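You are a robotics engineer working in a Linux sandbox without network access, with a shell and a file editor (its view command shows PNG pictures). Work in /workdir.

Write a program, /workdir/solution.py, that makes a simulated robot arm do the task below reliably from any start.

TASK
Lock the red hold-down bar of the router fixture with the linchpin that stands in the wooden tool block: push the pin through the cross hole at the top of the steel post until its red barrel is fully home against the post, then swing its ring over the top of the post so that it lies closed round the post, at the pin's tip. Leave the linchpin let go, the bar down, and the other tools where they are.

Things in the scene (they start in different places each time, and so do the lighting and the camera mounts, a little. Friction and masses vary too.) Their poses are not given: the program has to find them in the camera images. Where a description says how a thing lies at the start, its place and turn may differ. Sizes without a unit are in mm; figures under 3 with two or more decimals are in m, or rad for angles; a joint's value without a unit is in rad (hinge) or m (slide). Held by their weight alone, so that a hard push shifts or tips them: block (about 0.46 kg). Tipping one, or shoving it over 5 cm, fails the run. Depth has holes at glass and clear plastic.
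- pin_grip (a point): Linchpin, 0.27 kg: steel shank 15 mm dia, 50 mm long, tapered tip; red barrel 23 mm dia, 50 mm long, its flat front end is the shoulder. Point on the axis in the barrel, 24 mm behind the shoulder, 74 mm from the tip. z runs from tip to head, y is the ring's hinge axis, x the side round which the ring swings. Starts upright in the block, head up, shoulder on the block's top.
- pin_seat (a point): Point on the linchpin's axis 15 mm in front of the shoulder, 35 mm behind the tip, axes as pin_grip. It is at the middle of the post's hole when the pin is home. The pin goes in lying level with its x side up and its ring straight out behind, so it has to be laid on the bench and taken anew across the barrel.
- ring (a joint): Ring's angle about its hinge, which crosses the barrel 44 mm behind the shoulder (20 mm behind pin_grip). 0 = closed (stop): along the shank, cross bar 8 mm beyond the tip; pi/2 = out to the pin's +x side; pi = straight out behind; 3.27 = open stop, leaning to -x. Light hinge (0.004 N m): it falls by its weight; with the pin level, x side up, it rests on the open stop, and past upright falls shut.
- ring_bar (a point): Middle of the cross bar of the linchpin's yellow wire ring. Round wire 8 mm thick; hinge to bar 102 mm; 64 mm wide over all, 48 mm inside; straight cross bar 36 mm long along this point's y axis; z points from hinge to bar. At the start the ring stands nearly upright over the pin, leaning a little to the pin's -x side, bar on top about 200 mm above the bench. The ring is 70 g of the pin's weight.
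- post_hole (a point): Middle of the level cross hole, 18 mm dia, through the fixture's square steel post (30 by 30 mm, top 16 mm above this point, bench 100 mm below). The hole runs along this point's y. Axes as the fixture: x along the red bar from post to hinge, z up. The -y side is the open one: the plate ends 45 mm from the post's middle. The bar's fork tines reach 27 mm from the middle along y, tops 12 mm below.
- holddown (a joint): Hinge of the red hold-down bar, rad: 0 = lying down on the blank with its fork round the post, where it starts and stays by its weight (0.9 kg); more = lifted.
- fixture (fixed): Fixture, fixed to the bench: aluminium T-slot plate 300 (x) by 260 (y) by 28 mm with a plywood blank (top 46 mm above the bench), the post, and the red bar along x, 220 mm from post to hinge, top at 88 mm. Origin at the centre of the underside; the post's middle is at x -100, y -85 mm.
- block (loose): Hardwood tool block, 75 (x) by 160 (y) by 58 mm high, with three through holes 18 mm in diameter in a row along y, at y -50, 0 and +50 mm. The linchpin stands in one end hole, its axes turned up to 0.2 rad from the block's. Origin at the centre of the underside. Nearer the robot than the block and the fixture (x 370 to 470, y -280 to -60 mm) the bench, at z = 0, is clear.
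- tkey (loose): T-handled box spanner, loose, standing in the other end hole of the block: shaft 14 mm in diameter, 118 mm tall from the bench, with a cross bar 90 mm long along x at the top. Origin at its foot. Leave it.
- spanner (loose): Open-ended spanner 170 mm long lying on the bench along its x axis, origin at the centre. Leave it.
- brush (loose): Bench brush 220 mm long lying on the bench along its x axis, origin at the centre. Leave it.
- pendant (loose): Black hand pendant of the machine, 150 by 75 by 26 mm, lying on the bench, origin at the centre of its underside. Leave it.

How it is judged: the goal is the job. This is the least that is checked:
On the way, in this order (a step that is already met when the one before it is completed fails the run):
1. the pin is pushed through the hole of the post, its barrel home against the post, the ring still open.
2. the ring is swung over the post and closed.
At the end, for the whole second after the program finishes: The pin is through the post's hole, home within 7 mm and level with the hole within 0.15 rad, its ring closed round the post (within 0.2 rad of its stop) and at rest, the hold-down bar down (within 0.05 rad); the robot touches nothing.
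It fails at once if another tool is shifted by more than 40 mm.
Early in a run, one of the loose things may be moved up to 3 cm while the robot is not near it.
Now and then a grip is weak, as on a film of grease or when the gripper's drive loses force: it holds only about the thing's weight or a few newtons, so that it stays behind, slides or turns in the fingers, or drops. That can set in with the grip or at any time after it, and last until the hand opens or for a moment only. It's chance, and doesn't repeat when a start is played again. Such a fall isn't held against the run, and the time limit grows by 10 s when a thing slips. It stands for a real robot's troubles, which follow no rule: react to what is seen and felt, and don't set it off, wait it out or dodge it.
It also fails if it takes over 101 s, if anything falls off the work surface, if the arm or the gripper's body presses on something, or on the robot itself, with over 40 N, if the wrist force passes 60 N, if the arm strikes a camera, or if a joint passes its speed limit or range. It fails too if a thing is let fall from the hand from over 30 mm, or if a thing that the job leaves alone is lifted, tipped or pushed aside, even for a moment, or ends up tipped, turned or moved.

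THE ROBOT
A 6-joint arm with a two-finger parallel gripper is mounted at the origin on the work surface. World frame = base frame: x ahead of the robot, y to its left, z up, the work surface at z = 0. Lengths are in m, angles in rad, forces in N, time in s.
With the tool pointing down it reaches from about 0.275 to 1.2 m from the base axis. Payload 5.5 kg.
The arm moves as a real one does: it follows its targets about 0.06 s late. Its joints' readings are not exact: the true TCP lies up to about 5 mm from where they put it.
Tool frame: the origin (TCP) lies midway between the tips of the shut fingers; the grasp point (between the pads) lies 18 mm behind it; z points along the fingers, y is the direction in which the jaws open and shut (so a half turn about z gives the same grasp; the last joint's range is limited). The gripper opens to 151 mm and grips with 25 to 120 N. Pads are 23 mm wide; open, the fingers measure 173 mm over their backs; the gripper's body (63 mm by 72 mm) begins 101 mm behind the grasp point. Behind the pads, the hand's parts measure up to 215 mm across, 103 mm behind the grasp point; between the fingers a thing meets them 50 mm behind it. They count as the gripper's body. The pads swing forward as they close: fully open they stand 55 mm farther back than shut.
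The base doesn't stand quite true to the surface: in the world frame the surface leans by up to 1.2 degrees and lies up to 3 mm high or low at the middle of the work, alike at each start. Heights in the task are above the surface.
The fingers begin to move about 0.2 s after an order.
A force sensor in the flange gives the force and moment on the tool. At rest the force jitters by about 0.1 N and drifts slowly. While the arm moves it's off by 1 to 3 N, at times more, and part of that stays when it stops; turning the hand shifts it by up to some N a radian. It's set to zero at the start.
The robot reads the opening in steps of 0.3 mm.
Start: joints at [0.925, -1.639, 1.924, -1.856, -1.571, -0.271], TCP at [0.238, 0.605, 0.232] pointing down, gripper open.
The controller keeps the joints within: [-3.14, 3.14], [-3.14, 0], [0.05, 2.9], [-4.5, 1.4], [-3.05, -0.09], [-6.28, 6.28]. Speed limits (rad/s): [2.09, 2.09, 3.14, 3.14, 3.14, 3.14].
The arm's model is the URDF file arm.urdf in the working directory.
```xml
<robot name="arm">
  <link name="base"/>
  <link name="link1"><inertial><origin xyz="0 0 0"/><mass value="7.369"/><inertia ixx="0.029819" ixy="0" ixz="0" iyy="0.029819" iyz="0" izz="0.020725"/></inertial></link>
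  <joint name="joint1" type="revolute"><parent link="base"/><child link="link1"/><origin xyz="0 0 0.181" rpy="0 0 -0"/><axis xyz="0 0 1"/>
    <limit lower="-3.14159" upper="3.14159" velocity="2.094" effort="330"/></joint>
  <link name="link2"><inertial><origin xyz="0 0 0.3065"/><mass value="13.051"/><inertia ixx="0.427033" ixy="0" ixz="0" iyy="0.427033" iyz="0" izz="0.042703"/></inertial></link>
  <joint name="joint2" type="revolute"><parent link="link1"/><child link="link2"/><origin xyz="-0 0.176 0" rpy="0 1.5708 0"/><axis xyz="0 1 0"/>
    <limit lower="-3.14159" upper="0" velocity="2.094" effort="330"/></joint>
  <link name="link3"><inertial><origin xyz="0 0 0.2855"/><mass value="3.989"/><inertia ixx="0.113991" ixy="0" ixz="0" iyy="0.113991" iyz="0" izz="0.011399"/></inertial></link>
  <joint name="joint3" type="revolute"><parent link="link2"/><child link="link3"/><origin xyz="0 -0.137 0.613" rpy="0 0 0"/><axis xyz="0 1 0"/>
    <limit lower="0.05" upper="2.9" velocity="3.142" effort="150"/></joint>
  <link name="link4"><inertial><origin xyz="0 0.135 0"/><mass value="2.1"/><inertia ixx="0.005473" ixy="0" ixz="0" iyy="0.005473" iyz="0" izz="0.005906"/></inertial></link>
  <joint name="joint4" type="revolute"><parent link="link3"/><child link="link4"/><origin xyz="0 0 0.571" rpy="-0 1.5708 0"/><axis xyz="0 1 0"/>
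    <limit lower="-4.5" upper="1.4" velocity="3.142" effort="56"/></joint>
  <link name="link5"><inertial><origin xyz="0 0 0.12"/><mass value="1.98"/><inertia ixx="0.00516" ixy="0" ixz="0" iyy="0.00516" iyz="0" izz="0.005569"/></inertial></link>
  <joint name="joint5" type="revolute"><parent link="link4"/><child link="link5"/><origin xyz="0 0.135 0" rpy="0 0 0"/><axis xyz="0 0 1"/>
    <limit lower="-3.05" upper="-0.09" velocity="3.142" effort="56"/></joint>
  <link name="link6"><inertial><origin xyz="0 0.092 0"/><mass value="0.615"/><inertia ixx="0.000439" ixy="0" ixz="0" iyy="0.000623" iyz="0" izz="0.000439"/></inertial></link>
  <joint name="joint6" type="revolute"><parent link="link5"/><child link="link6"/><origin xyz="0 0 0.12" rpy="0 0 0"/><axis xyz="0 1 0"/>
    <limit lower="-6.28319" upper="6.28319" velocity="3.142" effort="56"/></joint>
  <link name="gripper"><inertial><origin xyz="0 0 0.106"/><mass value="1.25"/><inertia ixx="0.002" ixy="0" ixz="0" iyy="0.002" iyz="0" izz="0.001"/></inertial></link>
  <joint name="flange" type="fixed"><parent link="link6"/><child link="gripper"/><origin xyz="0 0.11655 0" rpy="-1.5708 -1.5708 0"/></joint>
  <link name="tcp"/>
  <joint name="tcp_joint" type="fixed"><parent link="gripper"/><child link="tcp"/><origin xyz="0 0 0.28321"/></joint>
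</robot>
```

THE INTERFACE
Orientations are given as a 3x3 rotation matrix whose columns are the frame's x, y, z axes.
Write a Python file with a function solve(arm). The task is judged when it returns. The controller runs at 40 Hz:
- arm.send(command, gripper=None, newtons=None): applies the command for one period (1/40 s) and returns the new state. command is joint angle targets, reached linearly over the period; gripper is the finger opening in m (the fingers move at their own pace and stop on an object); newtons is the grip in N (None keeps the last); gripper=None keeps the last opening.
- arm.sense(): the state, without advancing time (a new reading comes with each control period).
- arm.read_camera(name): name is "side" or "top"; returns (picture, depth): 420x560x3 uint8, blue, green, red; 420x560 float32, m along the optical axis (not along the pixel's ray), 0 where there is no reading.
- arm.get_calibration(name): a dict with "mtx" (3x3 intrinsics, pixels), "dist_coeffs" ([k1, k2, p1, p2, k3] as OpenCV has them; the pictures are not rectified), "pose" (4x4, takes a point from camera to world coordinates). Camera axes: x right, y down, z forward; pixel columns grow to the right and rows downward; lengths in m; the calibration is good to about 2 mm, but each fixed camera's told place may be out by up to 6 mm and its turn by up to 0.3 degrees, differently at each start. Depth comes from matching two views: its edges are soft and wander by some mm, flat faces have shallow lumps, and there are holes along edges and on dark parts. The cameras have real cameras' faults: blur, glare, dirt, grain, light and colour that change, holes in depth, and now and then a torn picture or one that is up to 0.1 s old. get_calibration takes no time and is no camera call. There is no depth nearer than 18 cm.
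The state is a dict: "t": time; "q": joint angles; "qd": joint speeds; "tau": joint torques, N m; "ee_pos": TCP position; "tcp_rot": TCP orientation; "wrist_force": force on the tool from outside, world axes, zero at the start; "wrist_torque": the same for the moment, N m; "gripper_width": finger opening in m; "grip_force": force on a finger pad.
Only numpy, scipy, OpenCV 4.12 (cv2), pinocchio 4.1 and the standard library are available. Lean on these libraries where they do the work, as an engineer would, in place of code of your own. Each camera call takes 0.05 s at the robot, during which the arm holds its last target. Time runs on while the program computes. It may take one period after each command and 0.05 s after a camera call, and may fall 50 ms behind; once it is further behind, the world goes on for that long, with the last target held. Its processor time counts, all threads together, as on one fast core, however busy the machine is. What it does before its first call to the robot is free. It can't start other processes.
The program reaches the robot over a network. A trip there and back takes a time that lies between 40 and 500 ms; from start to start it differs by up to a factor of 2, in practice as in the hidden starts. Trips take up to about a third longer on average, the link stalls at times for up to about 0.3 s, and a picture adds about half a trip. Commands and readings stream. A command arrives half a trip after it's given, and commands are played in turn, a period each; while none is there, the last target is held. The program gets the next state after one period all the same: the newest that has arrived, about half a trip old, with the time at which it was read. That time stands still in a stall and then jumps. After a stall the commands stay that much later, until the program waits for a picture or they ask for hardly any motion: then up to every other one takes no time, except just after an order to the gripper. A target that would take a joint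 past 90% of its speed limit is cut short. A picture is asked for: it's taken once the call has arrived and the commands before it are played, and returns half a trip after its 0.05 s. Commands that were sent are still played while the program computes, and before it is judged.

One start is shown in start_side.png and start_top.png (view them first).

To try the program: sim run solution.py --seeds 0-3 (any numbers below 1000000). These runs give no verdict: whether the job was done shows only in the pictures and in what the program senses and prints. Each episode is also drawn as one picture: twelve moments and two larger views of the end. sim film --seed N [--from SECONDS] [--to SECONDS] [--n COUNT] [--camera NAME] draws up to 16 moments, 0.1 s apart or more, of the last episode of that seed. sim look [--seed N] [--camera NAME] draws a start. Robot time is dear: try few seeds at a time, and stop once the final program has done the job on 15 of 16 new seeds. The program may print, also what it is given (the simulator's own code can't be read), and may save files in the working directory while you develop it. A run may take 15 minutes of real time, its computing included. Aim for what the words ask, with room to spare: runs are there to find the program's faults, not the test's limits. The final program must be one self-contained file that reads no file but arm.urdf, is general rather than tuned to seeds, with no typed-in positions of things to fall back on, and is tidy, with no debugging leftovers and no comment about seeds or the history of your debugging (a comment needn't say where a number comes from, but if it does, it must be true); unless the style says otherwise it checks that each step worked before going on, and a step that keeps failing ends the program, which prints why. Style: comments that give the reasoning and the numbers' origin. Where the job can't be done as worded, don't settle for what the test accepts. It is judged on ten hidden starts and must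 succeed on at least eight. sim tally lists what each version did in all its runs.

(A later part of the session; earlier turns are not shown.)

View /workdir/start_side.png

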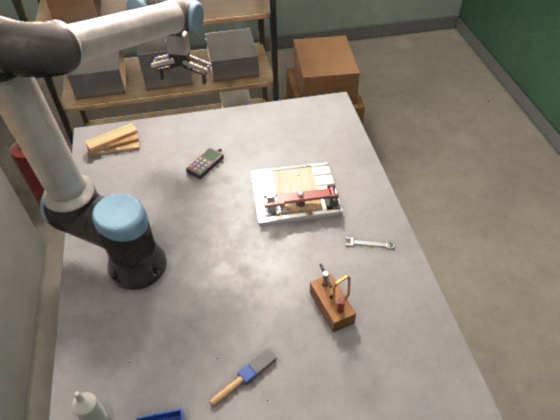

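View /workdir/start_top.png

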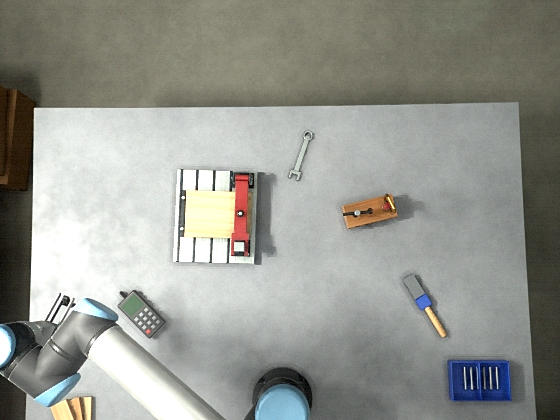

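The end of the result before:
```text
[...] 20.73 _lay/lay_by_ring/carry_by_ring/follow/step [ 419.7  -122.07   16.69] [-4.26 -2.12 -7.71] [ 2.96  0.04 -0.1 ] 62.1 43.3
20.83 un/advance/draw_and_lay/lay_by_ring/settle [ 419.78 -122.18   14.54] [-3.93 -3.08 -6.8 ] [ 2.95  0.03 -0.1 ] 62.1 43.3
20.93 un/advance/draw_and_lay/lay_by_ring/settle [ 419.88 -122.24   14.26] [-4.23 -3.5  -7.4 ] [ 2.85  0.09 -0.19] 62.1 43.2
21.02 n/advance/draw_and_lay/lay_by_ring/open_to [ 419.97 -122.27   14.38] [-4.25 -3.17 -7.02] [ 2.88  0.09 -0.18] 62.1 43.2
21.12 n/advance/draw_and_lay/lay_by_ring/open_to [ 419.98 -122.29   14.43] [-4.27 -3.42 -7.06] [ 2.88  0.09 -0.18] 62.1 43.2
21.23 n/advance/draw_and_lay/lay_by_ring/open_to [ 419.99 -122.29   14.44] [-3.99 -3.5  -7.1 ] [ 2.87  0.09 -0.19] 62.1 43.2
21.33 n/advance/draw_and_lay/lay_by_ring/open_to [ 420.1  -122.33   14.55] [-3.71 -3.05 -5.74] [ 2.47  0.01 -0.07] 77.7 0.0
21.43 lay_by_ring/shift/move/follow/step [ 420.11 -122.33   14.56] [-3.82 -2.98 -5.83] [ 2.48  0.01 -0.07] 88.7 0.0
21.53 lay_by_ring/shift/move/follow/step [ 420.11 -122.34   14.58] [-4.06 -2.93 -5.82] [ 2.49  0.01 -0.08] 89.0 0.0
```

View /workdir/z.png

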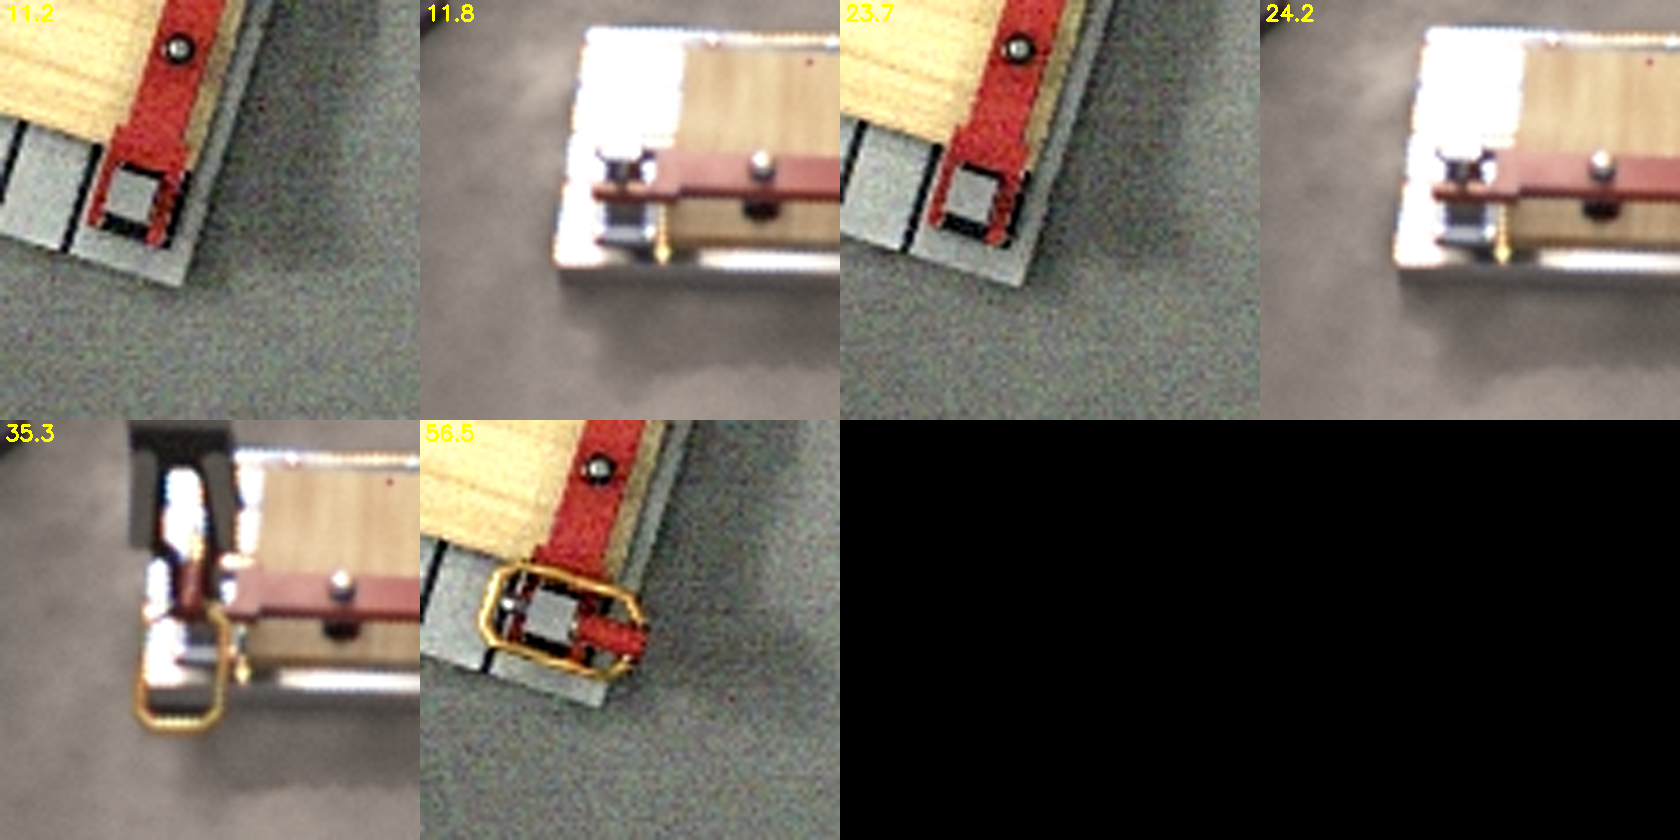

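```bash
cd /workdir; cat > x1.txt <<'E'
def run(self):
    self.survey();self.touch_post();r=self.robot
    top=self.post.hole+UP*.016;ac=heading(self.post.yaw-np.pi/2)
    r.open_to(.04)
    for tw in (0,np.pi):
        r.move(top+UP*.02,hand_rotation(self.post.yaw,UPRIGHT,tw));r.move(top-UP*.014)
        o=[]
        for s in (1,-1):
            o.append((r.touch(s*ac,.012,.0015,r.finger_touches)-top)@ac*1e3);r.move(top-UP*.014)
        print(tw,o,'mid',np.mean(o),r.state['gripper_width']);r.shift(UP*.034)
Job.run=run
E
./go.sh 0-1 x1.txt
```

```text
seed 0: ran (22.07 s, 0.05 s of it while the program computed)
  peaks (forces smoothed over 0.04 s; joint_speed as a share of its limit): {'wrist_N': 17.15, 'joint_speed': 0.74}
  printed:
    LOG data/r_2622596901.pkl
      0.7 s: post seen Post(hole=array([0.488, 0.228, 0.1  ]), yaw=1.2379863152458093) [-0.008 -0.007]
     10.4 s: post felt [-7.926 -2.108  0.   ] [0.05  0.047 8.147]
    0 [4.854219716079189, -5.233651932452306] mid -0.18971610818655815 0.04002
    3.141592653589793 [4.902344090512258, -5.30936186006576] mid -0.20350888477675078 0.04002
seed 1: ran (23.82 s, 0.05 s of it while the program computed)
  peaks (forces smoothed over 0.04 s; joint_speed as a share of its limit): {'wrist_N': 21.82, 'joint_speed': 0.74}
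  printed:
    LOG data/r_2622596898.pkl
      0.9 s: post seen Post(hole=array([0.416, 0.135, 0.1  ]), yaw=1.8915116108898617) [-0.006 -0.008]
     11.4 s: post felt [  3.843 -13.026   0.   ] [0.034 0.045 6.826]
    0 [5.098313999161313, -5.103316416249886] mid -0.0025012085442863707 0.04002
    3.141592653589793 [5.084590098982333, -5.066815175713825] mid 0.008887461634254024 0.04002
seed 0 drawn, picture: /workdir/pics/film_24_0.png
seed 1 drawn, picture: /workdir/pics/film_24_1.png
2 run
```

```bash
cd /workdir; python3 - <<'E'
s=open('solution.py').read()
def rep(a,b):
    global s
    assert a in s,a
    s=s.replace(a,b)
# ---- vision
rep('''        self.wire = np.clip(yellow - (broad.astype(np.float32) - 50) / 150, -0.05, 0.3)
''','''        self.wire = np.clip(yellow - (broad.astype(np.float32) - 50) / 150, -0.05, 0.3)
        self.telling = np.ones_like(self.red)       # 0 where red says nothing about the pin

    def ignore_red(self, corners):
        outline = self.camera.project(corners).round().astype(np.int32)
        cv2.fillConvexPoly(self.telling, outline, 0)
        self.red *= self.telling
''')
rep('''        self.red, self.wire = unit(view.red[inside]), unit(view.wire[inside])
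''','''        self.red, self.wire = unit(view.red[inside]), unit(view.wire[inside])
        self.telling = view.telling[inside]
''')
rep("unit(barrel) @ self.red","unit(barrel * self.telling) @ self.red")
rep('''    def seated(self, gap, ring):''','''    def to_bench(self, xy, z):
        """Points given in the fixture's axes about the post, at height z."""
        return np.asarray(xy) @ [heading(self.yaw - np.pi / 2), heading(self.yaw)] + [*self.hole[:2], z]

    def seated(self, gap, ring):''')
rep('''        x = max(([*middle[:2], yaw] for yaw in np.arange(-np.pi, np.pi, 0.1)), key=score)
        x, value = maximise(score, x, [0.003, 0.003, 0.05])
        fits.append((pose(x, ring), value))
    return max(fits, key=lambda fit: fit[1])
''','''        x = max(([*middle[:2], yaw] for yaw in np.arange(-np.pi, np.pi, 0.15)), key=score)
        x, value = maximise(score, x, [0.003, 0.003, 0.05]) if score(x) > 0.25 else (x, score(x))
        fits.append((pose(x, ring), value))
    return max(fits, key=lambda fit: fit[1])


def fit_fallen(top, side, flat):
    """Fit height and slope too, from both views: a fallen pin may rest on something."""
    middle = flat.on_axis(BARREL_MIDDLE)
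    sight = (top.camera.pos - middle) / (top.camera.pos - middle)[2]
    above, beside = Patch(top, middle, 0.14), Patch(side, middle + UP * 0.03, 0.15)

    def pose(x):
        dx, dy, height, yaw, rise, ring = x
        hinge = middle + [dx, dy, 0] + sight * height + BARREL_MIDDLE * backward(yaw, rise)
        return Pin(hinge, yaw, rise, ring)

    def score(x):
        return (above.score(pose(x)) + beside.score(pose(x))) / 2

    starts = ([0, 0, height, flat.yaw, rise, flat.ring + swing] for height in np.arange(0, 0.1, 0.012)
              for rise in (-0.6, 0.0, 0.6) for swing in (-0.8, -0.4, 0.0, 0.4))
    x, value = maximise(score, max(starts, key=score), [0.002, 0.002, 0.005, 0.05, 0.2, 0.15])
    return pose(x), value
''')
s=s.replace("(SHOULDER - HEAD) / 2","BARREL_MIDDLE")
rep("BARREL_R, SHANK_R, WIRE_R =","BARREL_MIDDLE = (SHOULDER - HEAD) / 2\nBARREL_R, SHANK_R, WIRE_R =")
a=s.index("def choose_lay_spot");b=s.index("# ------",a)
s=s[:a]+'''def choose_lay_spot(view, post):
    """Where to put the hinge of a pin laid along y: on bare bench, with room for the hand."""
    cell = 0.004
    xs, ys = np.arange(0.15, 0.7, cell), np.arange(-0.5, 0.3, cell)
    plan = np.clip(view.camera.sample(view.image, bench_grid(xs, ys)) * 128, 0, 255).astype(np.uint8)
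    plan = cv2.GaussianBlur(plan, (0, 0), 1.0)

    def cells(points):
        return ((points[:, :2] - [xs[0], ys[0]]) / cell).round().astype(np.int32)

    # Things are coloured or stand out from their surroundings; soft shadows do neither.
    taken = (cv2.absdiff(plan, cv2.medianBlur(plan, 31)).max(2) > 40) | (np.ptp(plan, axis=2) > 35)
    free = cv2.fillConvexPoly((~taken).astype(np.uint8), cells(post.to_bench(PLATE, 0.0))[:, ::-1].copy(), 0)
    room = cv2.distanceTransform(free, cv2.DIST_L2, 5) * cell

    def merit(hinge):
        i, j = cells(hinge + np.linspace([0, -0.11], [0, 0.11], 9)).T
        return min(room[i, j].min(), 0.11) - 0.1 * np.linalg.norm(hinge - CLEAR_BENCH)

    # 0.32 m from the base axis leaves a margin to the arm's inner reach of 0.275 m.
    spots = [np.array([x, y]) for x in np.arange(0.28, 0.48, 0.01) for y in np.arange(-0.22, -0.1, 0.01)
             if np.hypot(x, y + 0.03) > 0.32]
    return np.append(max(spots, key=merit), BARREL_R)


'''+s[b:]
rep("BLOCK_TOP = 0.058","PLATE = [[-0.05, -0.045], [0.25, -0.045], [0.25, 0.215], [-0.05, 0.215]]    # about the post\nBLOCK_TOP = 0.058")
# ---- robot
rep('''        self.held_width = None      # opening at which the thing in the hand was gripped
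''','''        self.held = None            # the state just after the pin was gripped
        self.slipped = False        # whether that grip has weakened or shifted since
''')
rep('''        if self.held_width and self.state["gripper_width"] < self.held_width - 0.006:
            self.held_width = None
            raise StepFailed("the pin slid out of the fingers")
''','''        if self.held:
            closing = self.held["gripper_width"] - self.state["gripper_width"]
            if abs(closing) > 0.0015 or self.state["grip_force"] < 0.6 * self.held["grip_force"]:
                self.slipped = True
            if closing > 0.012:
                self.held = None
                raise StepFailed("the pin slid out of the fingers")
''')
rep('''        for _ in range(40):
            self.send()
            if abs(self.state["q"] - self.q).max() < 4e-4:
                break
''','''        start = self.state["t"]
        for _ in range(40):
            self.send()
            stopped_short = self.state["t"] > start + 0.55 and abs(self.state["qd"]).max() < 0.01
            if abs(self.state["q"] - self.q).max() < 4e-4 or stopped_short:
                break
''')
rep('''            if np.linalg.norm(self.state["wrist_force"]) > max(25, np.linalg.norm(rest_force) + 15):
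                for self.q in trail[:-25:-2]:
                    self.send()
''','''            # Motion and turning of the hand shift the sensor by up to about 10 N.
            force = np.linalg.norm(self.state["wrist_force"])
            if force > max(22, np.linalg.norm(rest_force) + 12):
                for q in trail[:-25:-2]:
                    self.q = q
                    self.send()
''')
rep('''    def move(self, position, rotation=None, speed=0.45, spin=1.5, turn_sign=0):
        """Straight move. A non-zero `turn_sign` fixes the sense of a large turn about the vertical."""
''','''    def move(self, position, rotation=None, speed=0.45, spin=1.5):
        """Straight move."""
''')
rep('''        if abs(turn[2]) > 2 and not turn_sign:
            turn_sign = np.sign(self.q[5])      # unwind the last joint
        if abs(turn[2]) > 2 and turn[2] * turn_sign < 0:
''','''        # Take a large turn clockwise, which swings a carried ring round the side away from the
        # robot's base, unless that would wind the last joint too far.
        if abs(turn[2]) > 2 and (turn[2] > 0) == (self.q[5] < 0.5):
''')
rep("        self.held_width = None\n        self.send(width, 25)","        self.held = None\n        self.send(width, 25)")
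a=s.index("        start, widths = self.state");b=s.index("    def finger_touches")
s=s[:a]+'''        start, last = self.state["gripper_width"], self.state
        for _ in range(80):         # until the jaws have moved, and then stood for 0.15 s
            self.send()
            now = self.state["gripper_width"]
            if now > start - 0.002 or abs(now - last["gripper_width"]) > 0.0004:
                last = self.state
            elif self.state["t"] > last["t"] + 0.15:
                break
        if not width - FLEX * newtons - 0.003 < now < width + 0.003:
            raise StepFailed("the jaws closed to %.0f mm, not %.0f" % (now * 1e3, width * 1e3))
        if self.state["grip_force"] < 0.6 * newtons:
            raise StepFailed("the grip is weak")
        self.held, self.slipped = self.state, False

    def loosen(self):
        """Hold on with the least force, so that the thing may turn between the pads."""
        self.held = None
        self.send(0.0, 25)

'''+s[b:]
rep('''    def open_to(self''','''    def nearest_twist(self, yaw, twists):
        """The twist of hand_rotation that takes the least turning and winds the last joint least."""
        x, y, _ = self.target()[1][:, 1]

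        def cost(twist):
            turn = wrap(yaw - np.pi / 2 - twist - np.arctan2(y, x))
            return abs(turn) + 0.5 * abs(self.q[5] - turn)
        return min(twists, key=cost)

    def open_to(self''')
a=s.index("class Job:")
s=s[:a]+'''class Job:
    def __init__(self, arm):
        self.arm, self.robot = arm, Robot(arm)
        self.top, self.side = Camera(arm, "top"), Camera(arm, "side")
        self.post = self.lay_spot = None
        self.twist = 0.0            # of the hand, in the grip now in use
        self.standing_yaw = None    # where the pin's +x side faced in the block
        self.x_up = None            # of the lying pin: True, False, or None after a mishap

    def log(self, text):
        print("%5.1f s: %s" % (self.arm.sense()["t"], text))

    # ---- finding the post

    def survey(self):
        """Level the frame to the bench and find the post in the top view."""
        top, side = self.top.look(), self.side.look(1)
        slope = (top.bench_slope() + side.bench_slope()) / 2
        tilt = pinocchio.exp3(np.array([slope[1], -slope[0], 0.0]))
        pivot = np.array([CLEAR_BENCH[0], 0.0, 0.0])
        self.robot.bench = pinocchio.SE3(tilt, pivot - tilt @ pivot)
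        for camera in (self.top, self.side):
            camera.pos, camera.rot = self.robot.bench.actInv(camera.pos), tilt.T @ camera.rot
        self.post = find_post(top) or find_post(self.top.look())
        if self.post is None:
            raise GiveUp("the red bar is not to be seen")

    def touch_post(self):
        """Feel the post's top and two of its faces with the fingers."""
        robot, seen = self.robot, self.post.hole.copy()
        ahead, across = heading(self.post.yaw), heading(self.post.yaw - np.pi / 2)

        def touch(direction, reach, lead):
            contact = robot.touch(direction, reach, lead, robot.finger_touches)
            if contact is None:
                raise GiveUp("the post is not where it was seen")
            return contact

        # Camera and arm together may be out by about 18 mm sideways and 10 mm in height.
        top = seen + UP * (POST_TOP - HOLE_Z)
        robot.open_to(0.0, wait=False)
        robot.move(top + UP * 0.07, hand_rotation(self.post.yaw))
        robot.move(top + UP * 0.012, speed=0.1)
        height_error = touch(-UP, 0.024, 0.0009)[2] - POST_TOP
        robot.bench = robot.bench * pinocchio.SE3(np.eye(3), UP * height_error)

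        # The edge of the shut fingers against the face with the hole, which is narrower than they.
        start = top - ahead * (POST_HALF + PAD_HALF + 0.02)
        robot.move(top + UP * 0.008)
        robot.move(start + UP * 0.008)
        robot.move(start - UP * 0.009)
        top += ahead * ((touch(ahead, 0.04, 0.002) - top) @ ahead + POST_HALF + PAD_HALF)

        # One pad of the open jaws against a side face: the opening tells where the middle is.
        jaws = 2 * (POST_HALF + 0.02)
        robot.shift(-ahead * 0.003 + UP * 0.002)
        robot.shift(UP * 0.016)
        robot.open_to(jaws, wait=False)
        robot.move(top + UP * 0.009)
        robot.open_to(jaws)
        robot.move(top - UP * (0.012 + pad_setback(jaws)))
        contact = touch(across, 0.04, 0.002)
        top += across * ((contact - top) @ across - (robot.state["gripper_width"] / 2 - POST_HALF))
        robot.move(top - UP * (0.012 + pad_setback(jaws)))

        self.post.hole = top - UP * (POST_TOP - HOLE_Z)
        self.top.pos = self.top.pos + self.post.hole - seen
        self.log("post felt, %.0f mm from where it was seen" % (np.linalg.norm(self.post.hole - seen) * 1e3))

    # ---- finding the pin

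    def look_from_above(self):
        """Take the hand out of both cameras' way, and look."""
        robot = self.robot
        position, rotation = robot.target()
        if position[2] < CARRY_Z - 0.005:
            robot.move(position * [1, 1, 0] + UP * CARRY_Z)
        jaws = rotation[:, 1]
        robot.move(LOOK_FROM, hand_rotation(np.arctan2(jaws[1], jaws[0]) + np.pi / 2), speed=0.6)
        view = self.top.look()
        view.ignore_red(self.post.to_bench([[-0.03, -0.03], [0.24, -0.03], [0.24, 0.03], [-0.03, 0.03]], BAR_TOP))
        return view

    def find_pin(self, top):
        """The pin, standing in the block, lying on the bench, or fallen on to something."""
        spots = list(red_spots(top))
        side = self.side.look() if self.x_up is None else None
        for pixel, in_wood in spots if side else []:
            pin, score, offset = fit_standing(top, side, pixel) if in_wood else (None, 0, None)
            print('DBG standing', pin, score)
            if score > 0.55:
                self.side.pos = self.side.pos - offset
                return pin
        pin, score = max((fit_lying(top, pixel) for pixel, _ in spots), key=lambda fit: fit[1], default=(None, 0))
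        print('DBG lying', pin, score)
        if score > 0.3 and (side or score < 0.7):
            fallen, fallen_score = fit_fallen(top, side or self.side.look(), pin)
            print('DBG fallen', fallen, fallen_score)
            propped = fallen.on_axis(BARREL_MIDDLE)[2] > BARREL_R + 0.007
            if propped and fallen_score > 0.45:
                return fallen
        if score < 0.5:
            raise StepFailed("the pin is not to be seen")
        return pin

    # ---- handling the pin by its ring

    def ring_pose(self, pin, lean):
        """TCP pose for holding the ring's sides, the hand leaning `lean` further than the ring."""
        rotation = hand_rotation(pin.yaw, pin.ring + lean, self.twist)
        # The wires cross the pads 12 mm from the fingertips.
        return pin.on_ring(RING_GRIP) + rotation[:, 2] * (0.012 + pad_setback(RING_WIDTH)), rotation

    def carry_ring(self, start, lean, speed, **changes):
        """Carry the ring held at `start` to the pose with the given changes, and return that."""
        end = replace(start, **changes)

        def path(u):
            return self.ring_pose(Pin(start.hinge + u * (end.hinge - start.hinge),
                                      start.yaw + u * wrap(end.yaw - start.yaw), 0.0,
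                                      start.ring + u * (end.ring - start.ring)), lean)
        self.robot.follow(path, speed, spin=0.9)
        return end

    def release_ring(self):
        robot = self.robot
        robot.settle()
        undisturbed = not robot.slipped
        robot.open_to(RING_WIDTH + 0.025)
        robot.shift(UP * 0.14 - robot.target()[1][:, 2] * 0.03)
        self.x_up = True if undisturbed else None

    def draw_and_lay(self, pin):
        """Draw the standing pin by its ring and lay it down, x side up, ring out behind.

        The hand starts leaning 35 degrees to the pin's +x side, so that it ends only 50 degrees
        over the other way, well clear of the bench, when the ring is nearly flat.
        """
        robot, lean = self.robot, deg(35)
        # The ring's lean shows the +x side only until the ring has been handled.
        if self.standing_yaw is None:
            self.standing_yaw = pin.yaw
        if np.cos(pin.yaw - self.standing_yaw) < 0:
            pin = replace(pin, yaw=wrap(pin.yaw + np.pi), ring=np.pi - pin.ring)
        self.twist = robot.nearest_twist(pin.yaw, (0.0, np.pi))
        position, rotation = self.ring_pose(pin, lean)
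        robot.open_to(RING_WIDTH + 0.03, wait=False)
        robot.move(position * [1, 1, 0] + UP * TRAVEL_Z - rotation[:, 2] * [0.06, 0.06, 0], rotation)
        robot.move(position, speed=0.15)
        robot.settle()
        robot.grip(RING_WIDTH, 40)

        # Try the grip while the shank is still in its hole.
        raised = self.carry_ring(pin, lean, 0.05, hinge=pin.hinge + UP * 0.02)
        robot.settle()
        if robot.slipped:
            self.carry_ring(raised, lean, 0.05, hinge=pin.hinge + UP * 0.012)
            raise StepFailed("the grip on the ring gave way")
        # The tip clears the block by 30 mm, more than the ring can slide unnoticed.
        pin = self.carry_ring(raised, lean, 0.1, hinge=pin.hinge + UP * (TIP - SHOULDER + 0.03))

        # Tilted, the pin hangs on the open stop. Its tip lands first, and is trailed while the
        # hinge folds, so that it cannot stub.
        yaw = np.copysign(np.pi / 2, wrap(pin.yaw))
        spot, ahead = self.lay_spot, heading(yaw)
        pin = self.carry_ring(pin, lean, 0.2, yaw=yaw, ring=deg(55), hinge=spot + ahead * 0.06 + UP * 0.12)
        pin = self.carry_ring(pin, lean, 0.12, ring=deg(35), hinge=spot + ahead * 0.03 + UP * 0.065)
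        self.carry_ring(pin, lean, 0.07, ring=deg(5), hinge=spot + UP * 0.005)
        self.release_ring()
        self.log("pin laid on the bench")

    def turn_over(self, pin):
        """Turn a fallen pin's ring over to the other side: that opens it, or brings the x side up."""
        robot, lean = self.robot, deg(35)
        pin = Pin(pin.hinge, wrap(pin.yaw + np.pi * (pin.ring > UPRIGHT)), 0.0, 0.0)
        # The hand must lean far out beyond the cross bar, for which there is room only along y.
        if abs(np.sin(pin.yaw)) < 0.8:
            raise GiveUp("the pin lies so that the hand has no room to turn it over")
        self.twist = robot.nearest_twist(pin.yaw, (0.0, np.pi))
        jaws = RING_WIDTH + 0.016
        # Only the pads' lower corners can reach the wire: find the bench with them.
        pin.hinge = pin.hinge * [1, 1, 0] + UP * (0.012 * np.sin(lean) + PAD_HALF * np.cos(lean))
        position, rotation = self.ring_pose(pin, lean)
        swing = (pad_setback(jaws) - pad_setback(RING_WIDTH)) * np.sin(lean)
        robot.open_to(jaws, wait=False)
        robot.move(position + UP * (CARRY_Z + 0.03), rotation)
        robot.move(position + UP * 0.03)
        robot.move(position + UP * (0.005 - swing), speed=0.05)
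        contact = robot.touch(-UP, 0.012, 0.001, robot.finger_touches)
        if contact is None:
            raise StepFailed("no bench under the ring")
        pin.hinge = pin.hinge + UP * (contact[2] + swing + 0.0007 - position[2])
        robot.move(self.ring_pose(pin, lean)[0])
        robot.grip(RING_WIDTH, 100)

        # The wire lies about 9 mm below the middle of the pads: `raised` allows for it.
        pin = self.carry_ring(pin, lean, 0.15, ring=deg(70), hinge=pin.hinge + UP * 0.115)
        yaw = np.copysign(np.pi / 2, wrap(pin.yaw))
        spot, ahead = self.lay_spot, heading(yaw)
        pin = self.carry_ring(pin, lean, 0.2, yaw=yaw, ring=deg(112), hinge=spot - ahead * 0.1 + UP * 0.11)
        pin = self.carry_ring(pin, lean, 0.12, hinge=spot - ahead * 0.03 + UP * 0.06)
        pin = self.carry_ring(pin, lean, 0.08, ring=deg(115), hinge=spot + UP * 0.002)
        # The hand can lean no further. Let the ring turn between the pads for the rest of the way.
        robot.loosen()
        start, rotation = robot.target()

        def path(u):
            ring = pin.ring + u * (deg(160) - pin.ring)
            arc = replace(pin, ring=ring).on_ring(RING_GRIP) - pin.on_ring(RING_GRIP)
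            return start + arc + ahead * 0.015 * u, rotation
        robot.follow(path, speed=0.04)
        self.release_ring()
        self.x_up = None
        self.log("pin turned over")

    # ---- handling the pin by its barrel

    def barrel_pose(self, pin):
        """TCP pose for holding the barrel, the fingertips 1 mm short of its underside."""
        rotation = hand_rotation(pin.yaw, pin.rise + UPRIGHT, self.twist)
        return pin.on_axis(BARREL_GRIP) + rotation[:, 2] * (BARREL_R - 0.001), rotation

    def take_barrel(self, pin):
        """Grip the lying pin across the barrel from above, and lift it."""
        robot, jaws = self.robot, 0.046
        self.twist = robot.nearest_twist(pin.yaw, (0.0, np.pi))
        position, rotation = self.barrel_pose(pin)
        down = rotation[:, 2]
        robot.open_to(jaws, wait=False)
        robot.move(position * [1, 1, 0] + UP * max(CARRY_Z, position[2] + 0.08), rotation, spin=2.0)
        robot.move(position - down * 0.03)
        # Feel for what the pin lies on, so that the pads reach as far round the barrel as they
        # can. The bench's height is known to about 2 mm, that of a propped pin less well.
        doubt = 0.004 if pin.rise == 0 else 0.015
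        robot.move(position + down * (0.001 + pad_setback(jaws) - doubt), speed=0.05)
        robot.touch(down, doubt + 0.004, 0.0007, robot.finger_touches)
        # The pads swing forward as they close; the touch has backed off 1.5 mm already.
        robot.shift(-down * (pad_setback(jaws) - 0.0005))
        robot.grip(2 * BARREL_R, 70)

        # Try the grip just over the bench.
        robot.shift(UP * 0.015, speed=0.05)
        robot.settle()
        if robot.slipped:
            raise StepFailed("the grip on the barrel gave way")
        robot.move(position * [1, 1, 0] + UP * max(CARRY_Z, position[2] + 0.08), speed=0.15)

    def put_back(self):
        """Lay the pin down from the barrel grip, moving forward so that a hanging ring trails."""
        robot = self.robot
        position, rotation = robot.target()
        yaw = np.copysign(np.pi / 2, -(rotation @ pinocchio.exp3(-UP * self.twist))[0, 1] * -1)
        robot.move(position * [1, 1, 0] + UP * max(CARRY_Z, position[2]), speed=0.15)
        position, rotation = self.barrel_pose(Pin(self.lay_spot, yaw, 0.0, 0.0))
        robot.move(position * [1, 1, 0] + UP * CARRY_Z - heading(yaw) * 0.08, rotation, speed=0.2)
        # A pin that has turned in the fingers reaches up to 16 mm lower than a level one.
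        robot.move(position + UP * 0.016 + heading(yaw) * 0.03, speed=0.1)
        robot.open_to(0.046)

    def ring_hangs(self, pin):
        """Whether the side view shows the ring far below where it would be on the held `pin`."""
        patch = Patch(self.side.look(), pin.on_ring(0.04), 0.13)
        shifts = [self.side.rot[:, :2] @ [u, v] for u in (-0.004, 0, 0.004) for v in (-0.004, 0, 0.004)]

        def match(rings):
            return max(patch.match(Pin(pin.hinge + shift, pin.yaw, 0.0, ring))[1]
                       for shift in shifts for ring in rings)
        hanging, level = match([-1.6, -1.4, -1.2]), match([-0.5, -0.3, -0.13])
        print('DBG hang', hanging, level)
        return hanging > max(0.3, level + 0.1)

    def gauge_shank(self):
        """Bring the pin over the post and touch the post's top with the shank.

        Returns how much higher than planned the hand must be for the tip to meet the hole.
        """
        robot = self.robot
        pin = self.post.seated(0.025, -OPEN_STOP)
        pin.hinge[2] = POST_TOP + SHANK_R
        position, rotation = self.barrel_pose(pin)
        robot.move(position * [1, 1, 0] + UP * CARRY_Z, rotation, speed=0.2, spin=1.3)
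        if self.ring_hangs(replace(pin, hinge=pin.hinge + UP * (CARRY_Z - position[2]))):
            # A pin known to lie x side up has turned in the fingers; any other is upside down.
            self.x_up = None if self.x_up or robot.slipped else False
            raise StepFailed("the ring hangs down")
        # The pin can have slid 10 mm down the pads. This contact is soft, about 6 N/mm.
        robot.move(position + UP * 0.011, speed=0.06)
        contact = robot.touch(-UP, 0.015, 0.0016,
                              lambda change: change[2] > 1.8 and np.linalg.norm(change[3:]) > 0.08)
        print('DBG gauge', contact is not None and (contact - position) * 1e3, robot.slipped)
        if contact is None or abs(contact[2] - position[2]) > 0.003:
            raise StepFailed("the pin has shifted in the fingers")
        robot.shift(UP * 0.002)
        return contact[2] - position[2]

    def push_home(self, home):
        """Push the held pin along the hole to the TCP position `home`, and let go.

        Returns True if the shoulder was felt against the post, False if the pin gave way in the
        fingers instead.
        """
        robot, ahead = self.robot, heading(self.post.yaw)
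        robot.settle()
        zero = robot.wrench()[:3]
        start, rotation = robot.target()
        travel, aside = (start - home) @ ahead, np.zeros(3)
        for _ in range(4):
            for _ in range(400):
                force = robot.state["wrist_force"] - zero
                reached, push = (robot.position() - home) @ ahead, -force @ ahead
                if push > 9 or reached > 0.008:
                    break
                # Yield to side forces beyond the sensor's 3 N of error, slowly: they are read late.
                sideways = force + push * ahead
                aside += sideways * max(0.0, 1 - 3 / (np.linalg.norm(sideways) + 1e-9)) * 4e-6
                travel = min(travel + 0.0003, reached + 0.0025)
                robot.step(home + ahead * travel + aside, rotation)
            print('DBG pushed', reached * 1e3, force, aside * 1e3, robot.slipped)
            robot.step(home + ahead * (reached - 0.0005) + aside, rotation)
            if reached > -0.005:
                felt_home = push > 9 and not robot.slipped
                robot.open_to(0.04)
                robot.shift(UP * 0.05)
                return felt_home
            if reached < -0.02:
                break
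            # The barrel has caught on the fork's tine, which it clears by only 0.5 mm: go higher.
            travel, aside = reached - 0.003, aside + UP * 0.0008
            robot.move(home + ahead * travel + aside)
            robot.settle()
        robot.move(home - ahead * APPROACH + aside, speed=0.05)
        raise StepFailed("the pin stuck %.0f mm short of home" % (-reached * 1e3))

    def insert(self):
        robot, ahead = self.robot, heading(self.post.yaw)
        # Half a millimetre high, to clear the tine; the shank has 1.5 mm of play in the hole.
        home = self.barrel_pose(self.post.seated(0.0, 0.0))[0] + UP * (self.gauge_shank() + 0.0005)
        robot.shift(-ahead * (APPROACH - 0.025), speed=0.08)
        robot.move(home - ahead * APPROACH, speed=0.08)
        return self.push_home(home)

    def push_further(self, gap):
        """Take a pin that is part of the way in by its barrel again, level it and push it home."""
        robot = self.robot
        level = self.post.seated(gap, 0.0)
        # It sags by its play in the hole, or by half of that once the barrel rests on the tine.
        sag = 0.1 if gap > 0.012 else 0.05
        sagging = replace(level, rise=-sag, hinge=level.hinge - UP * sag * (SHOULDER + gap + POST_HALF / 2))
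        self.twist = robot.nearest_twist(level.yaw, (0.0, np.pi))
        position, rotation = self.barrel_pose(sagging)
        robot.open_to(0.04, wait=False)
        robot.move(position + UP * 0.07, rotation)
        robot.move(position + UP * 0.001, speed=0.08)
        robot.grip(2 * BARREL_R, 70)
        position, rotation = self.barrel_pose(level)
        robot.move(position + UP * 0.001, rotation, spin=0.3)
        return self.push_home(position + UP * 0.001 + heading(level.yaw) * gap)

    # ---- closing the ring

    def close_ring(self):
        """Guide the ring's cross bar over the post between the open jaws.

        The bar is only caged, not gripped, so errors in the arc cannot pull the pin out. One
        finger lifts it; past upright it leans on the other, which lowers it and slides away.
        """
        robot, jaws = self.robot, 0.026
        pin = self.post.seated(0.0, 0.0)
        pin.hinge[2] -= 0.002       # the pin sags by its play in the hole
        twist = robot.nearest_twist(pin.yaw, (-np.pi / 2, np.pi / 2))
        first, last = deg(-18), deg(168)    # from 14 mm under the resting bar to just over the tip

        def pose(ring):
            # The hand leans 45 degrees at first, which keeps it above the block and the T-key.
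            rise = np.interp(ring, [first, last], deg([45, 150]))
            off_centre = np.interp(ring, deg([75, 105]), [1, -1]) * (jaws / 2 - WIRE_R)
            depth = np.interp(ring, [first, deg(20), deg(140), last], [0.019, 0.016, 0.016, 0.008])
            bar = replace(pin, ring=ring).on_ring(RING_LENGTH)
            return (bar + off_centre * backward(pin.yaw, rise + np.pi / 2) - depth * backward(pin.yaw, rise),
                    hand_rotation(pin.yaw, rise, twist))

        position, rotation = pose(first)
        robot.open_to(jaws, wait=False)
        robot.move(position - rotation[:, 2] * 0.055 + UP * 0.04, rotation)
        robot.move(position - rotation[:, 2] * 0.04)
        robot.move(position, speed=0.08)
        robot.follow(lambda u: pose(first + u * (last - first)), speed=0.08)
        robot.shift(heading(pin.yaw) * 0.025 - UP * 0.002, speed=0.03)
        robot.shift(UP * 0.05 + heading(pin.yaw) * 0.02)
        self.log("ring swung over")

    def press_head(self, gap):
        """Press a pin that has crept back, its ring already shut, home with the shut fingers."""
        robot, ahead = self.robot, heading(self.post.yaw)
        start = self.post.seated(gap, np.pi).on_axis(-(HEAD + PAD_HALF + 0.006)) - UP * 0.008
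        robot.open_to(0.0, wait=False)
        robot.move(start + UP * 0.07, hand_rotation(self.post.yaw, UPRIGHT, robot.nearest_twist(self.post.yaw, (0.0, np.pi))))
        robot.move(start, speed=0.1)
        robot.touch(ahead, gap + 0.012, 0.002, lambda change: -change[:3] @ ahead > 7)
        robot.shift(-ahead * 0.005)

    # ---- the sequence

    def advance(self):
        """Look, and do the step that the pin's state calls for. Returns True when all is done."""
        view = self.look_from_above()
        if self.lay_spot is None:
            self.lay_spot = choose_lay_spot(view, self.post)
        gap, ring, match = fit_seated(view, self.post)
        print('DBG seated', gap * 1e3, ring, match)
        if match.min() > 0.35:
            shut, home = ring > 2.6, gap < 0.0035
            if shut and home:
                return True
            if shut:
                self.press_head(gap)
            elif home or self.push_further(gap):
                self.close_ring()
            return False

        pin = self.find_pin(view)
        if pin.rise == UPRIGHT:
            self.draw_and_lay(pin)
        elif pin.rise != 0:
            self.take_barrel(pin)
            self.put_back()
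        elif pin.ring > UPRIGHT or self.x_up is False:
            self.turn_over(pin)
        else:
            self.take_barrel(pin)
            try:
                felt_home = self.insert()
            except StepFailed:
                if self.robot.held:
                    self.put_back()
                raise
            if felt_home:
                self.log("pin home")
                self.close_ring()
        return False

    def run(self):
        self.survey()
        self.touch_post()
        for _ in range(9):      # an untroubled run takes three looks
            try:
                if self.advance():
                    self.log("done: the pin is home and its ring is shut")
                    return
            except StepFailed as reason:
                self.log("%s; looking again" % reason)
                self.robot.open_to(max(0.046, self.robot.state["gripper_width"] + 0.02))
                if self.x_up:
                    self.x_up = None
        raise GiveUp("the steps keep failing")


def solve(arm):
    try:
        Job(arm).run()
    except (GiveUp, StepFailed) as reason:
        print("Stopped:", reason)
'''
rep('''    raise StepFailed("the red bar is not to be seen")''','''    return None''')
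rep("BARREL_DEPTH = BARREL_R - 0.001         # fingertips past the pin's axis\n","")
rep("yaw = np.copysign(np.pi / 2, -(rotation @ pinocchio.exp3(-UP * self.twist))[0, 1] * -1)","yaw = np.copysign(np.pi / 2, rotation[0, 1] * np.cos(self.twist))    # the nearer way along y")
open('solution.py','w').write(s)
E
python3 -c "
import solution as S,numpy as np
for tw in (0,np.pi/2,-np.pi/2):
    y=S.hand_rotation(.3,S.UPRIGHT,tw)[:,1];print(np.arctan2(y[1],y[0]),S.wrap(.3-np.pi/2-tw))"
./go.sh 0-1; ./go.sh 8-11
```

```text
-1.2707963267948965 -1.2707963267948965
-2.8415926535897933 -2.8415926535897933
0.30000000000000004 0.2999999999999998
seed 0: ran (58.91 s, 0.69 s of it while the program computed)
  peaks (forces smoothed over 0.04 s; joint_speed as a share of its limit): {'wrist_N': 23.6, 'joint_speed': 0.74}
  printed:
    LOG data/r_2755125722.pkl
     11.2 s: post felt, 8 mm from where it was seen
    DBG seated -13.904632982244948 1.7887229387805001 [0.103 0.022]
    DBG standing Pin(hinge=array([ 0.593, -0.091,  0.102]), yaw=-1.5995149819239618, rise=1.5707963267948966, ring=1.4883134040883532) 0.7184602226435184
     23.4 s: pin laid on the bench
    DBG seated -13.07547490298748 1.8032605583455898 [0.102 0.023]
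    DBG lying Pin(hinge=array([ 0.417, -0.167,  0.011]), yaw=-1.5597311130555254, rise=0.0, ring=-0.07) 0.9173518125779008
    DBG hang 0.5323401267693435 0.7604487120834532
    DBG gauge [-0.164 -0.002  0.058] False
    DBG pushed 3.044260439143796 [-3.532 -8.744  2.473] [0. 0. 0.] False
     47.3 s: pin home
     55.7 s: ring swung over
    DBG seated 3.181186676025391 3.095209940271922 [0.877 0.734]
     57.6 s: done: the pin is home and its ring is shut
seed 1: ran (60.31 s, 0.74 s of it while the program computed)
  peaks (forces smoothed over 0.04 s; joint_speed as a share of its limit): {'wrist_N': 24.71, 'joint_speed': 0.74}
  printed:
    LOG data/r_2755113996.pkl
     12.2 s: post felt, 13 mm from where it was seen
    DBG seated -18.606766939163208 2.424381878473043 [0.179 0.064]
    DBG standing Pin(hinge=array([ 0.464, -0.311,  0.102]), yaw=-1.6083657168675334, rise=1.5707963267948966, ring=1.4742082664586493) 0.7253955330467953
     26.0 s: pin laid on the bench
    DBG seated -19.5555419921875 3.6065679798500536 [0.233 0.023]
    DBG lying Pin(hinge=array([ 0.299, -0.146,  0.011]), yaw=-1.5794647847620766, rise=0.0, ring=-0.07) 0.922465919031617
    DBG hang 0.1020258323865313 0.41450176432284347
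    DBG gauge [-0.2    0.058  0.404] False
    DBG pushed 1.2873209177124798 [  2.841 -10.387  -1.294] [0. 0. 0.] False
     49.5 s: pin home
     57.4 s: ring swung over
    DBG seated 1.577606201171875 3.1338457663827617 [0.935 0.678]
     59.0 s: done: the pin is home and its ring is shut
seed 0 drawn, picture: /workdir/pics/film_26_0.png
seed 1 drawn, picture: /workdir/pics/film_26_1.png
2 run
seed 8: ran (64.26 s, 1.18 s of it while the program computed)
  peaks (forces smoothed over 0.04 s; joint_speed as a share of its limit): {'wrist_N': 26.48, 'joint_speed': 0.74}
  printed:
    LOG data/r_2799893933.pkl
     14.1 s: post felt, 4 mm from where it was seen
    DBG seated -39.909297643229365 1.404932257593844 [0.29  0.081]
    DBG standing Pin(hinge=array([ 0.582, -0.373,  0.102]), yaw=-1.6853163215804505, rise=1.5707963267948966, ring=1.457996386468695) 0.40701746783765663
    DBG standing Pin(hinge=array([ 0.577, -0.318,  0.102]), yaw=-1.7106885641304463, rise=1.5707963267948966, ring=1.444024532512817) 0.6574870214123529
     28.8 s: pin laid on the bench
    DBG seated -39.830456972122185 1.4091535607960561 [0.326 0.044]
    DBG lying Pin(hinge=array([ 0.326, -0.206,  0.011]), yaw=-1.6128258151031352, rise=0.0, ring=-0.07) 0.9127756591838317
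    DBG hang 0.2078272488612505 0.5940127212502122
    DBG gauge [-0.162  0.085  0.242] False
    DBG pushed 1.2088179560610104 [  1.84 -12.32  -1.9 ] [0. 0. 0.] False
     53.4 s: pin home
     61.2 s: ring swung over
    DBG seated 1.1111373901367188 3.156730516748973 [0.917 0.702]
     62.9 s: done: the pin is home and its ring is shut
seed 9: ran (78.6 s, 4.29 s of it while the program computed)
  peaks (forces smoothed over 0.04 s; joint_speed as a share of its limit): {'wrist_N': 25.46, 'joint_speed': 0.74}
  printed:
    LOG data/r_2799902992.pkl
     11.7 s: post felt, 9 mm from where it was seen
    DBG seated 3.97015380859375 1.8435563365605214 [0.122 0.091]
    DBG standing Pin(hinge=array([ 0.492, -0.072,  0.102]), yaw=-1.4779374900869027, rise=1.5707963267948966, ring=1.4601632010460084) 0.5215086421891542
    DBG lying Pin(hinge=array([ 0.509, -0.109,  0.011]), yaw=1.889094496365176, rise=0.0, ring=-0.07) 0.4525950144168841
    DBG fallen Pin(hinge=array([ 0.502, -0.104,  0.091]), yaw=1.9169250403822737, rise=0.054905308732821116, ring=-0.18030815661452526) 0.3612372390860462
     14.6 s: the pin is not to be seen; looking again
    DBG seated -4.9231109619140625 1.7527978221562246 [0.158 0.091]
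    DBG standing Pin(hinge=array([ 0.494, -0.071,  0.102]), yaw=-1.509134306188344, rise=1.5707963267948966, ring=1.4668405649358465) 0.5115608784351804
    DBG lying Pin(hinge=array([ 0.508, -0.108,  0.011]), yaw=1.8626450678762456, rise=0.0, ring=-0.07) 0.37838839769676375
    DBG fallen Pin(hinge=array([ 0.503, -0.108,  0.098]), yaw=1.9078543811028421, rise=0.056908082668088035, ring=-0.3930199695798969) 0.318035465104729
     17.0 s: the pin is not to be seen; looking again
    DBG seated 22.872085571289062 2.251053773361785 [0.134 0.107]
    DBG standing Pin(hinge=array([ 0.493, -0.071,  0.102]), yaw=-1.4556734855627886, rise=1.5707963267948966, ring=1.4564357883607728) 0.5076095290960329
    DBG lying Pin(hinge=array([ 0.515, -0.075,  0.011]), yaw=-2.6103640430312685, rise=0.0, ring=3.141592653589793) 0.39456841464296594
    DBG fallen Pin(hinge=array([ 0.505, -0.073,  0.118]), yaw=-2.64548723727498, rise=0.7892809828876208, ring=2.279980685630824) 0.32882651091350873
     19.3 s: the pin is not to be seen; looking again
    DBG seated 7.2588472366333 1.829603223004613 [0.247 0.11 ]
    DBG standing Pin(hinge=array([ 0.492, -0.072,  0.102]), yaw=-1.4606214057881113, rise=1.5707963267948966, ring=1.4603648997119576) 0.5238492566851594
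    DBG lying Pin(hinge=array([ 0.508, -0.111,  0.011]), yaw=1.8884342344242995, rise=0.0, ring=-0.07) 0.3839268851504409
    DBG fallen Pin(hinge=array([ 0.502, -0.105,  0.095]), yaw=1.9341372692749674, rise=0.05564147165597913, ring=-0.288962833784858) 0.32884556959906563
     21.5 s: the pin is not to be seen; looking again
    DBG seated 6.7406005859375 1.8771073619511465 [0.148 0.101]
    DBG standing Pin(hinge=array([ 0.492, -0.072,  0.102]), yaw=-1.47539131187743, rise=1.5707963267948966, ring=1.4605200954181692) 0.5312663567902218
    DBG lying Pin(hinge=array([ 0.509, -0.107,  0.011]), yaw=1.9589481682860435, rise=0.0, ring=-0.07) 0.3855076549828211
    DBG fallen Pin(hinge=array([ 0.503, -0.101,  0.087]), yaw=1.9418157107942429, rise=0.05425177578065157, ring=-0.1615506187002379) 0.3222494565997316
     23.9 s: the pin is not to be seen; looking again
    DBG seated 13.001045227050781 1.8958565990116933 [0.059 0.113]
    DBG standing Pin(hinge=array([ 0.492, -0.072,  0.102]), yaw=-1.5073136136008707, rise=1.5707963267948966, ring=1.4629579808474693) 0.5331969014561656
    DBG lying Pin(hinge=array([ 0.506, -0.107,  0.011]), yaw=1.9441963856896936, rise=0.0, ring=-0.07) 0.4079043989181789
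    DBG fallen Pin(hinge=array([ 0.497, -0.1  ,  0.082]), yaw=1.9886735527499657, rise=-0.9929464532859404, ring=-0.1002618239416811) 0.34703738303555665
     27.8 s: the pin is not to be seen; looking again
    DBG seated 13.88062286376953 2.1391492476049487 [0.174 0.042]
    DBG standing Pin(hinge=array([ 0.492, -0.072,  0.102]), yaw=-1.5097380606447734, rise=1.5707963267948966, ring=1.4674771268644058) 0.5387408290738793
    DBG lying Pin(hinge=array([ 0.506, -0.106,  0.011]), yaw=1.905357636289448, rise=0.0, ring=-0.07) 0.3809401106623694
    DBG fallen Pin(hinge=array([ 0.501, -0.102,  0.088]), yaw=1.9259796719244309, rise=0.05362010442836838, ring=-0.1616492708384826) 0.32730491261733763
     31.7 s: the pin is not to be seen; looking again
    DBG seated -30.131183624267578 1.4293072978642323 [0.275 0.111]
    DBG standing Pin(hinge=array([ 0.492, -0.071,  0.102]), yaw=-1.5119724395542045, rise=1.5707963267948966, ring=1.4671999385015861) 0.5668661529624748
     45.2 s: pin laid on the bench
    DBG seated -9.3356768861413 1.8707384275880197 [0.062 0.11 ]
    DBG lying Pin(hinge=array([ 0.329, -0.169,  0.011]), yaw=-1.5435181317023425, rise=0.0, ring=-0.07) 0.8561149740963846
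    DBG hang 0.44313451103284096 0.691711825112723
    DBG gauge [-0.192  0.016  0.034] False
    DBG pushed 2.9480828072836314 [ 2.045 -9.551 -0.66 ] [0. 0. 0.] False
     69.2 s: pin home
     77.2 s: ring swung over
    Stopped: the steps keep failing
seed 10: ran (61.95 s, 0.63 s of it while the program computed)
  peaks (forces smoothed over 0.04 s; joint_speed as a share of its limit): {'wrist_N': 19.99, 'joint_speed': 0.75}
  printed:
    LOG data/r_2799934682.pkl
     13.0 s: post felt, 2 mm from where it was seen
    DBG seated -2.0417993068695077 2.027056347328765 [0.189 0.05 ]
    DBG standing Pin(hinge=array([ 0.546, -0.417,  0.102]), yaw=-1.3249102401004886, rise=1.5707963267948966, ring=1.424413326744762) 0.708117641249006
     27.6 s: pin laid on the bench
    DBG seated -3.799705218523741 1.7337782083686926 [0.084 0.009]
    DBG lying Pin(hinge=array([ 0.289, -0.161,  0.011]), yaw=-1.54699309064809, rise=0.0, ring=-0.07) 0.923689253127359
    DBG hang 0.49396798587816515 0.6117276513058414
    DBG gauge [-0.154  0.089  0.046] False
    DBG pushed -0.30160211676968296 [-3.542 -9.534  0.486] [0. 0. 0.] False
     50.9 s: pin home
     59.0 s: ring swung over
    DBG seated 1.892578125 3.208415056266069 [0.942 0.787]
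     60.6 s: done: the pin is home and its ring is shut
seed 11: ran (69.28 s, 0.68 s of it while the program computed)
  peaks (forces smoothed over 0.04 s; joint_speed as a share of its limit): {'wrist_N': 25.14, 'joint_speed': 0.73}
  printed:
    LOG data/r_2799916566.pkl
     14.2 s: post felt, 8 mm from where it was seen
    DBG seated 8.823141098022461 2.127482186752898 [0.002 0.022]
    DBG standing Pin(hinge=array([ 0.539, -0.37 ,  0.102]), yaw=-1.815929962082328, rise=1.5707963267948966, ring=1.47681988996558) 0.6169929063869828
     27.6 s: pin laid on the bench
    DBG seated 95.34859307492479 1.551061537293303 [-0.002  0.228]
    DBG lying Pin(hinge=array([ 0.407, -0.197,  0.011]), yaw=-1.6098097207527104, rise=0.0, ring=-0.07) 0.8778420773766711
    DBG hang 0.4697982884739177 0.5741969029215803
    DBG gauge [-0.182  0.083  0.35 ] False
    DBG pushed 2.2931196180851776 [ -3.889 -10.149   0.899] [0. 0. 0.] False
     51.0 s: pin home
     59.3 s: ring swung over
    DBG seated 4.05148983001709 3.16565399964387 [0.925 0.792]
    DBG seated 2.1265664100646973 3.1832719693558214 [0.948 0.826]
     67.9 s: done: the pin is home and its ring is shut
seed 8 drawn, picture: /workdir/pics/film_30_8.png
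seed 9 drawn, picture: /workdir/pics/film_30_9.png
seed 10 drawn, picture: /workdir/pics/film_30_10.png
seed 11 drawn, picture: /workdir/pics/film_30_11.png
4 run
```

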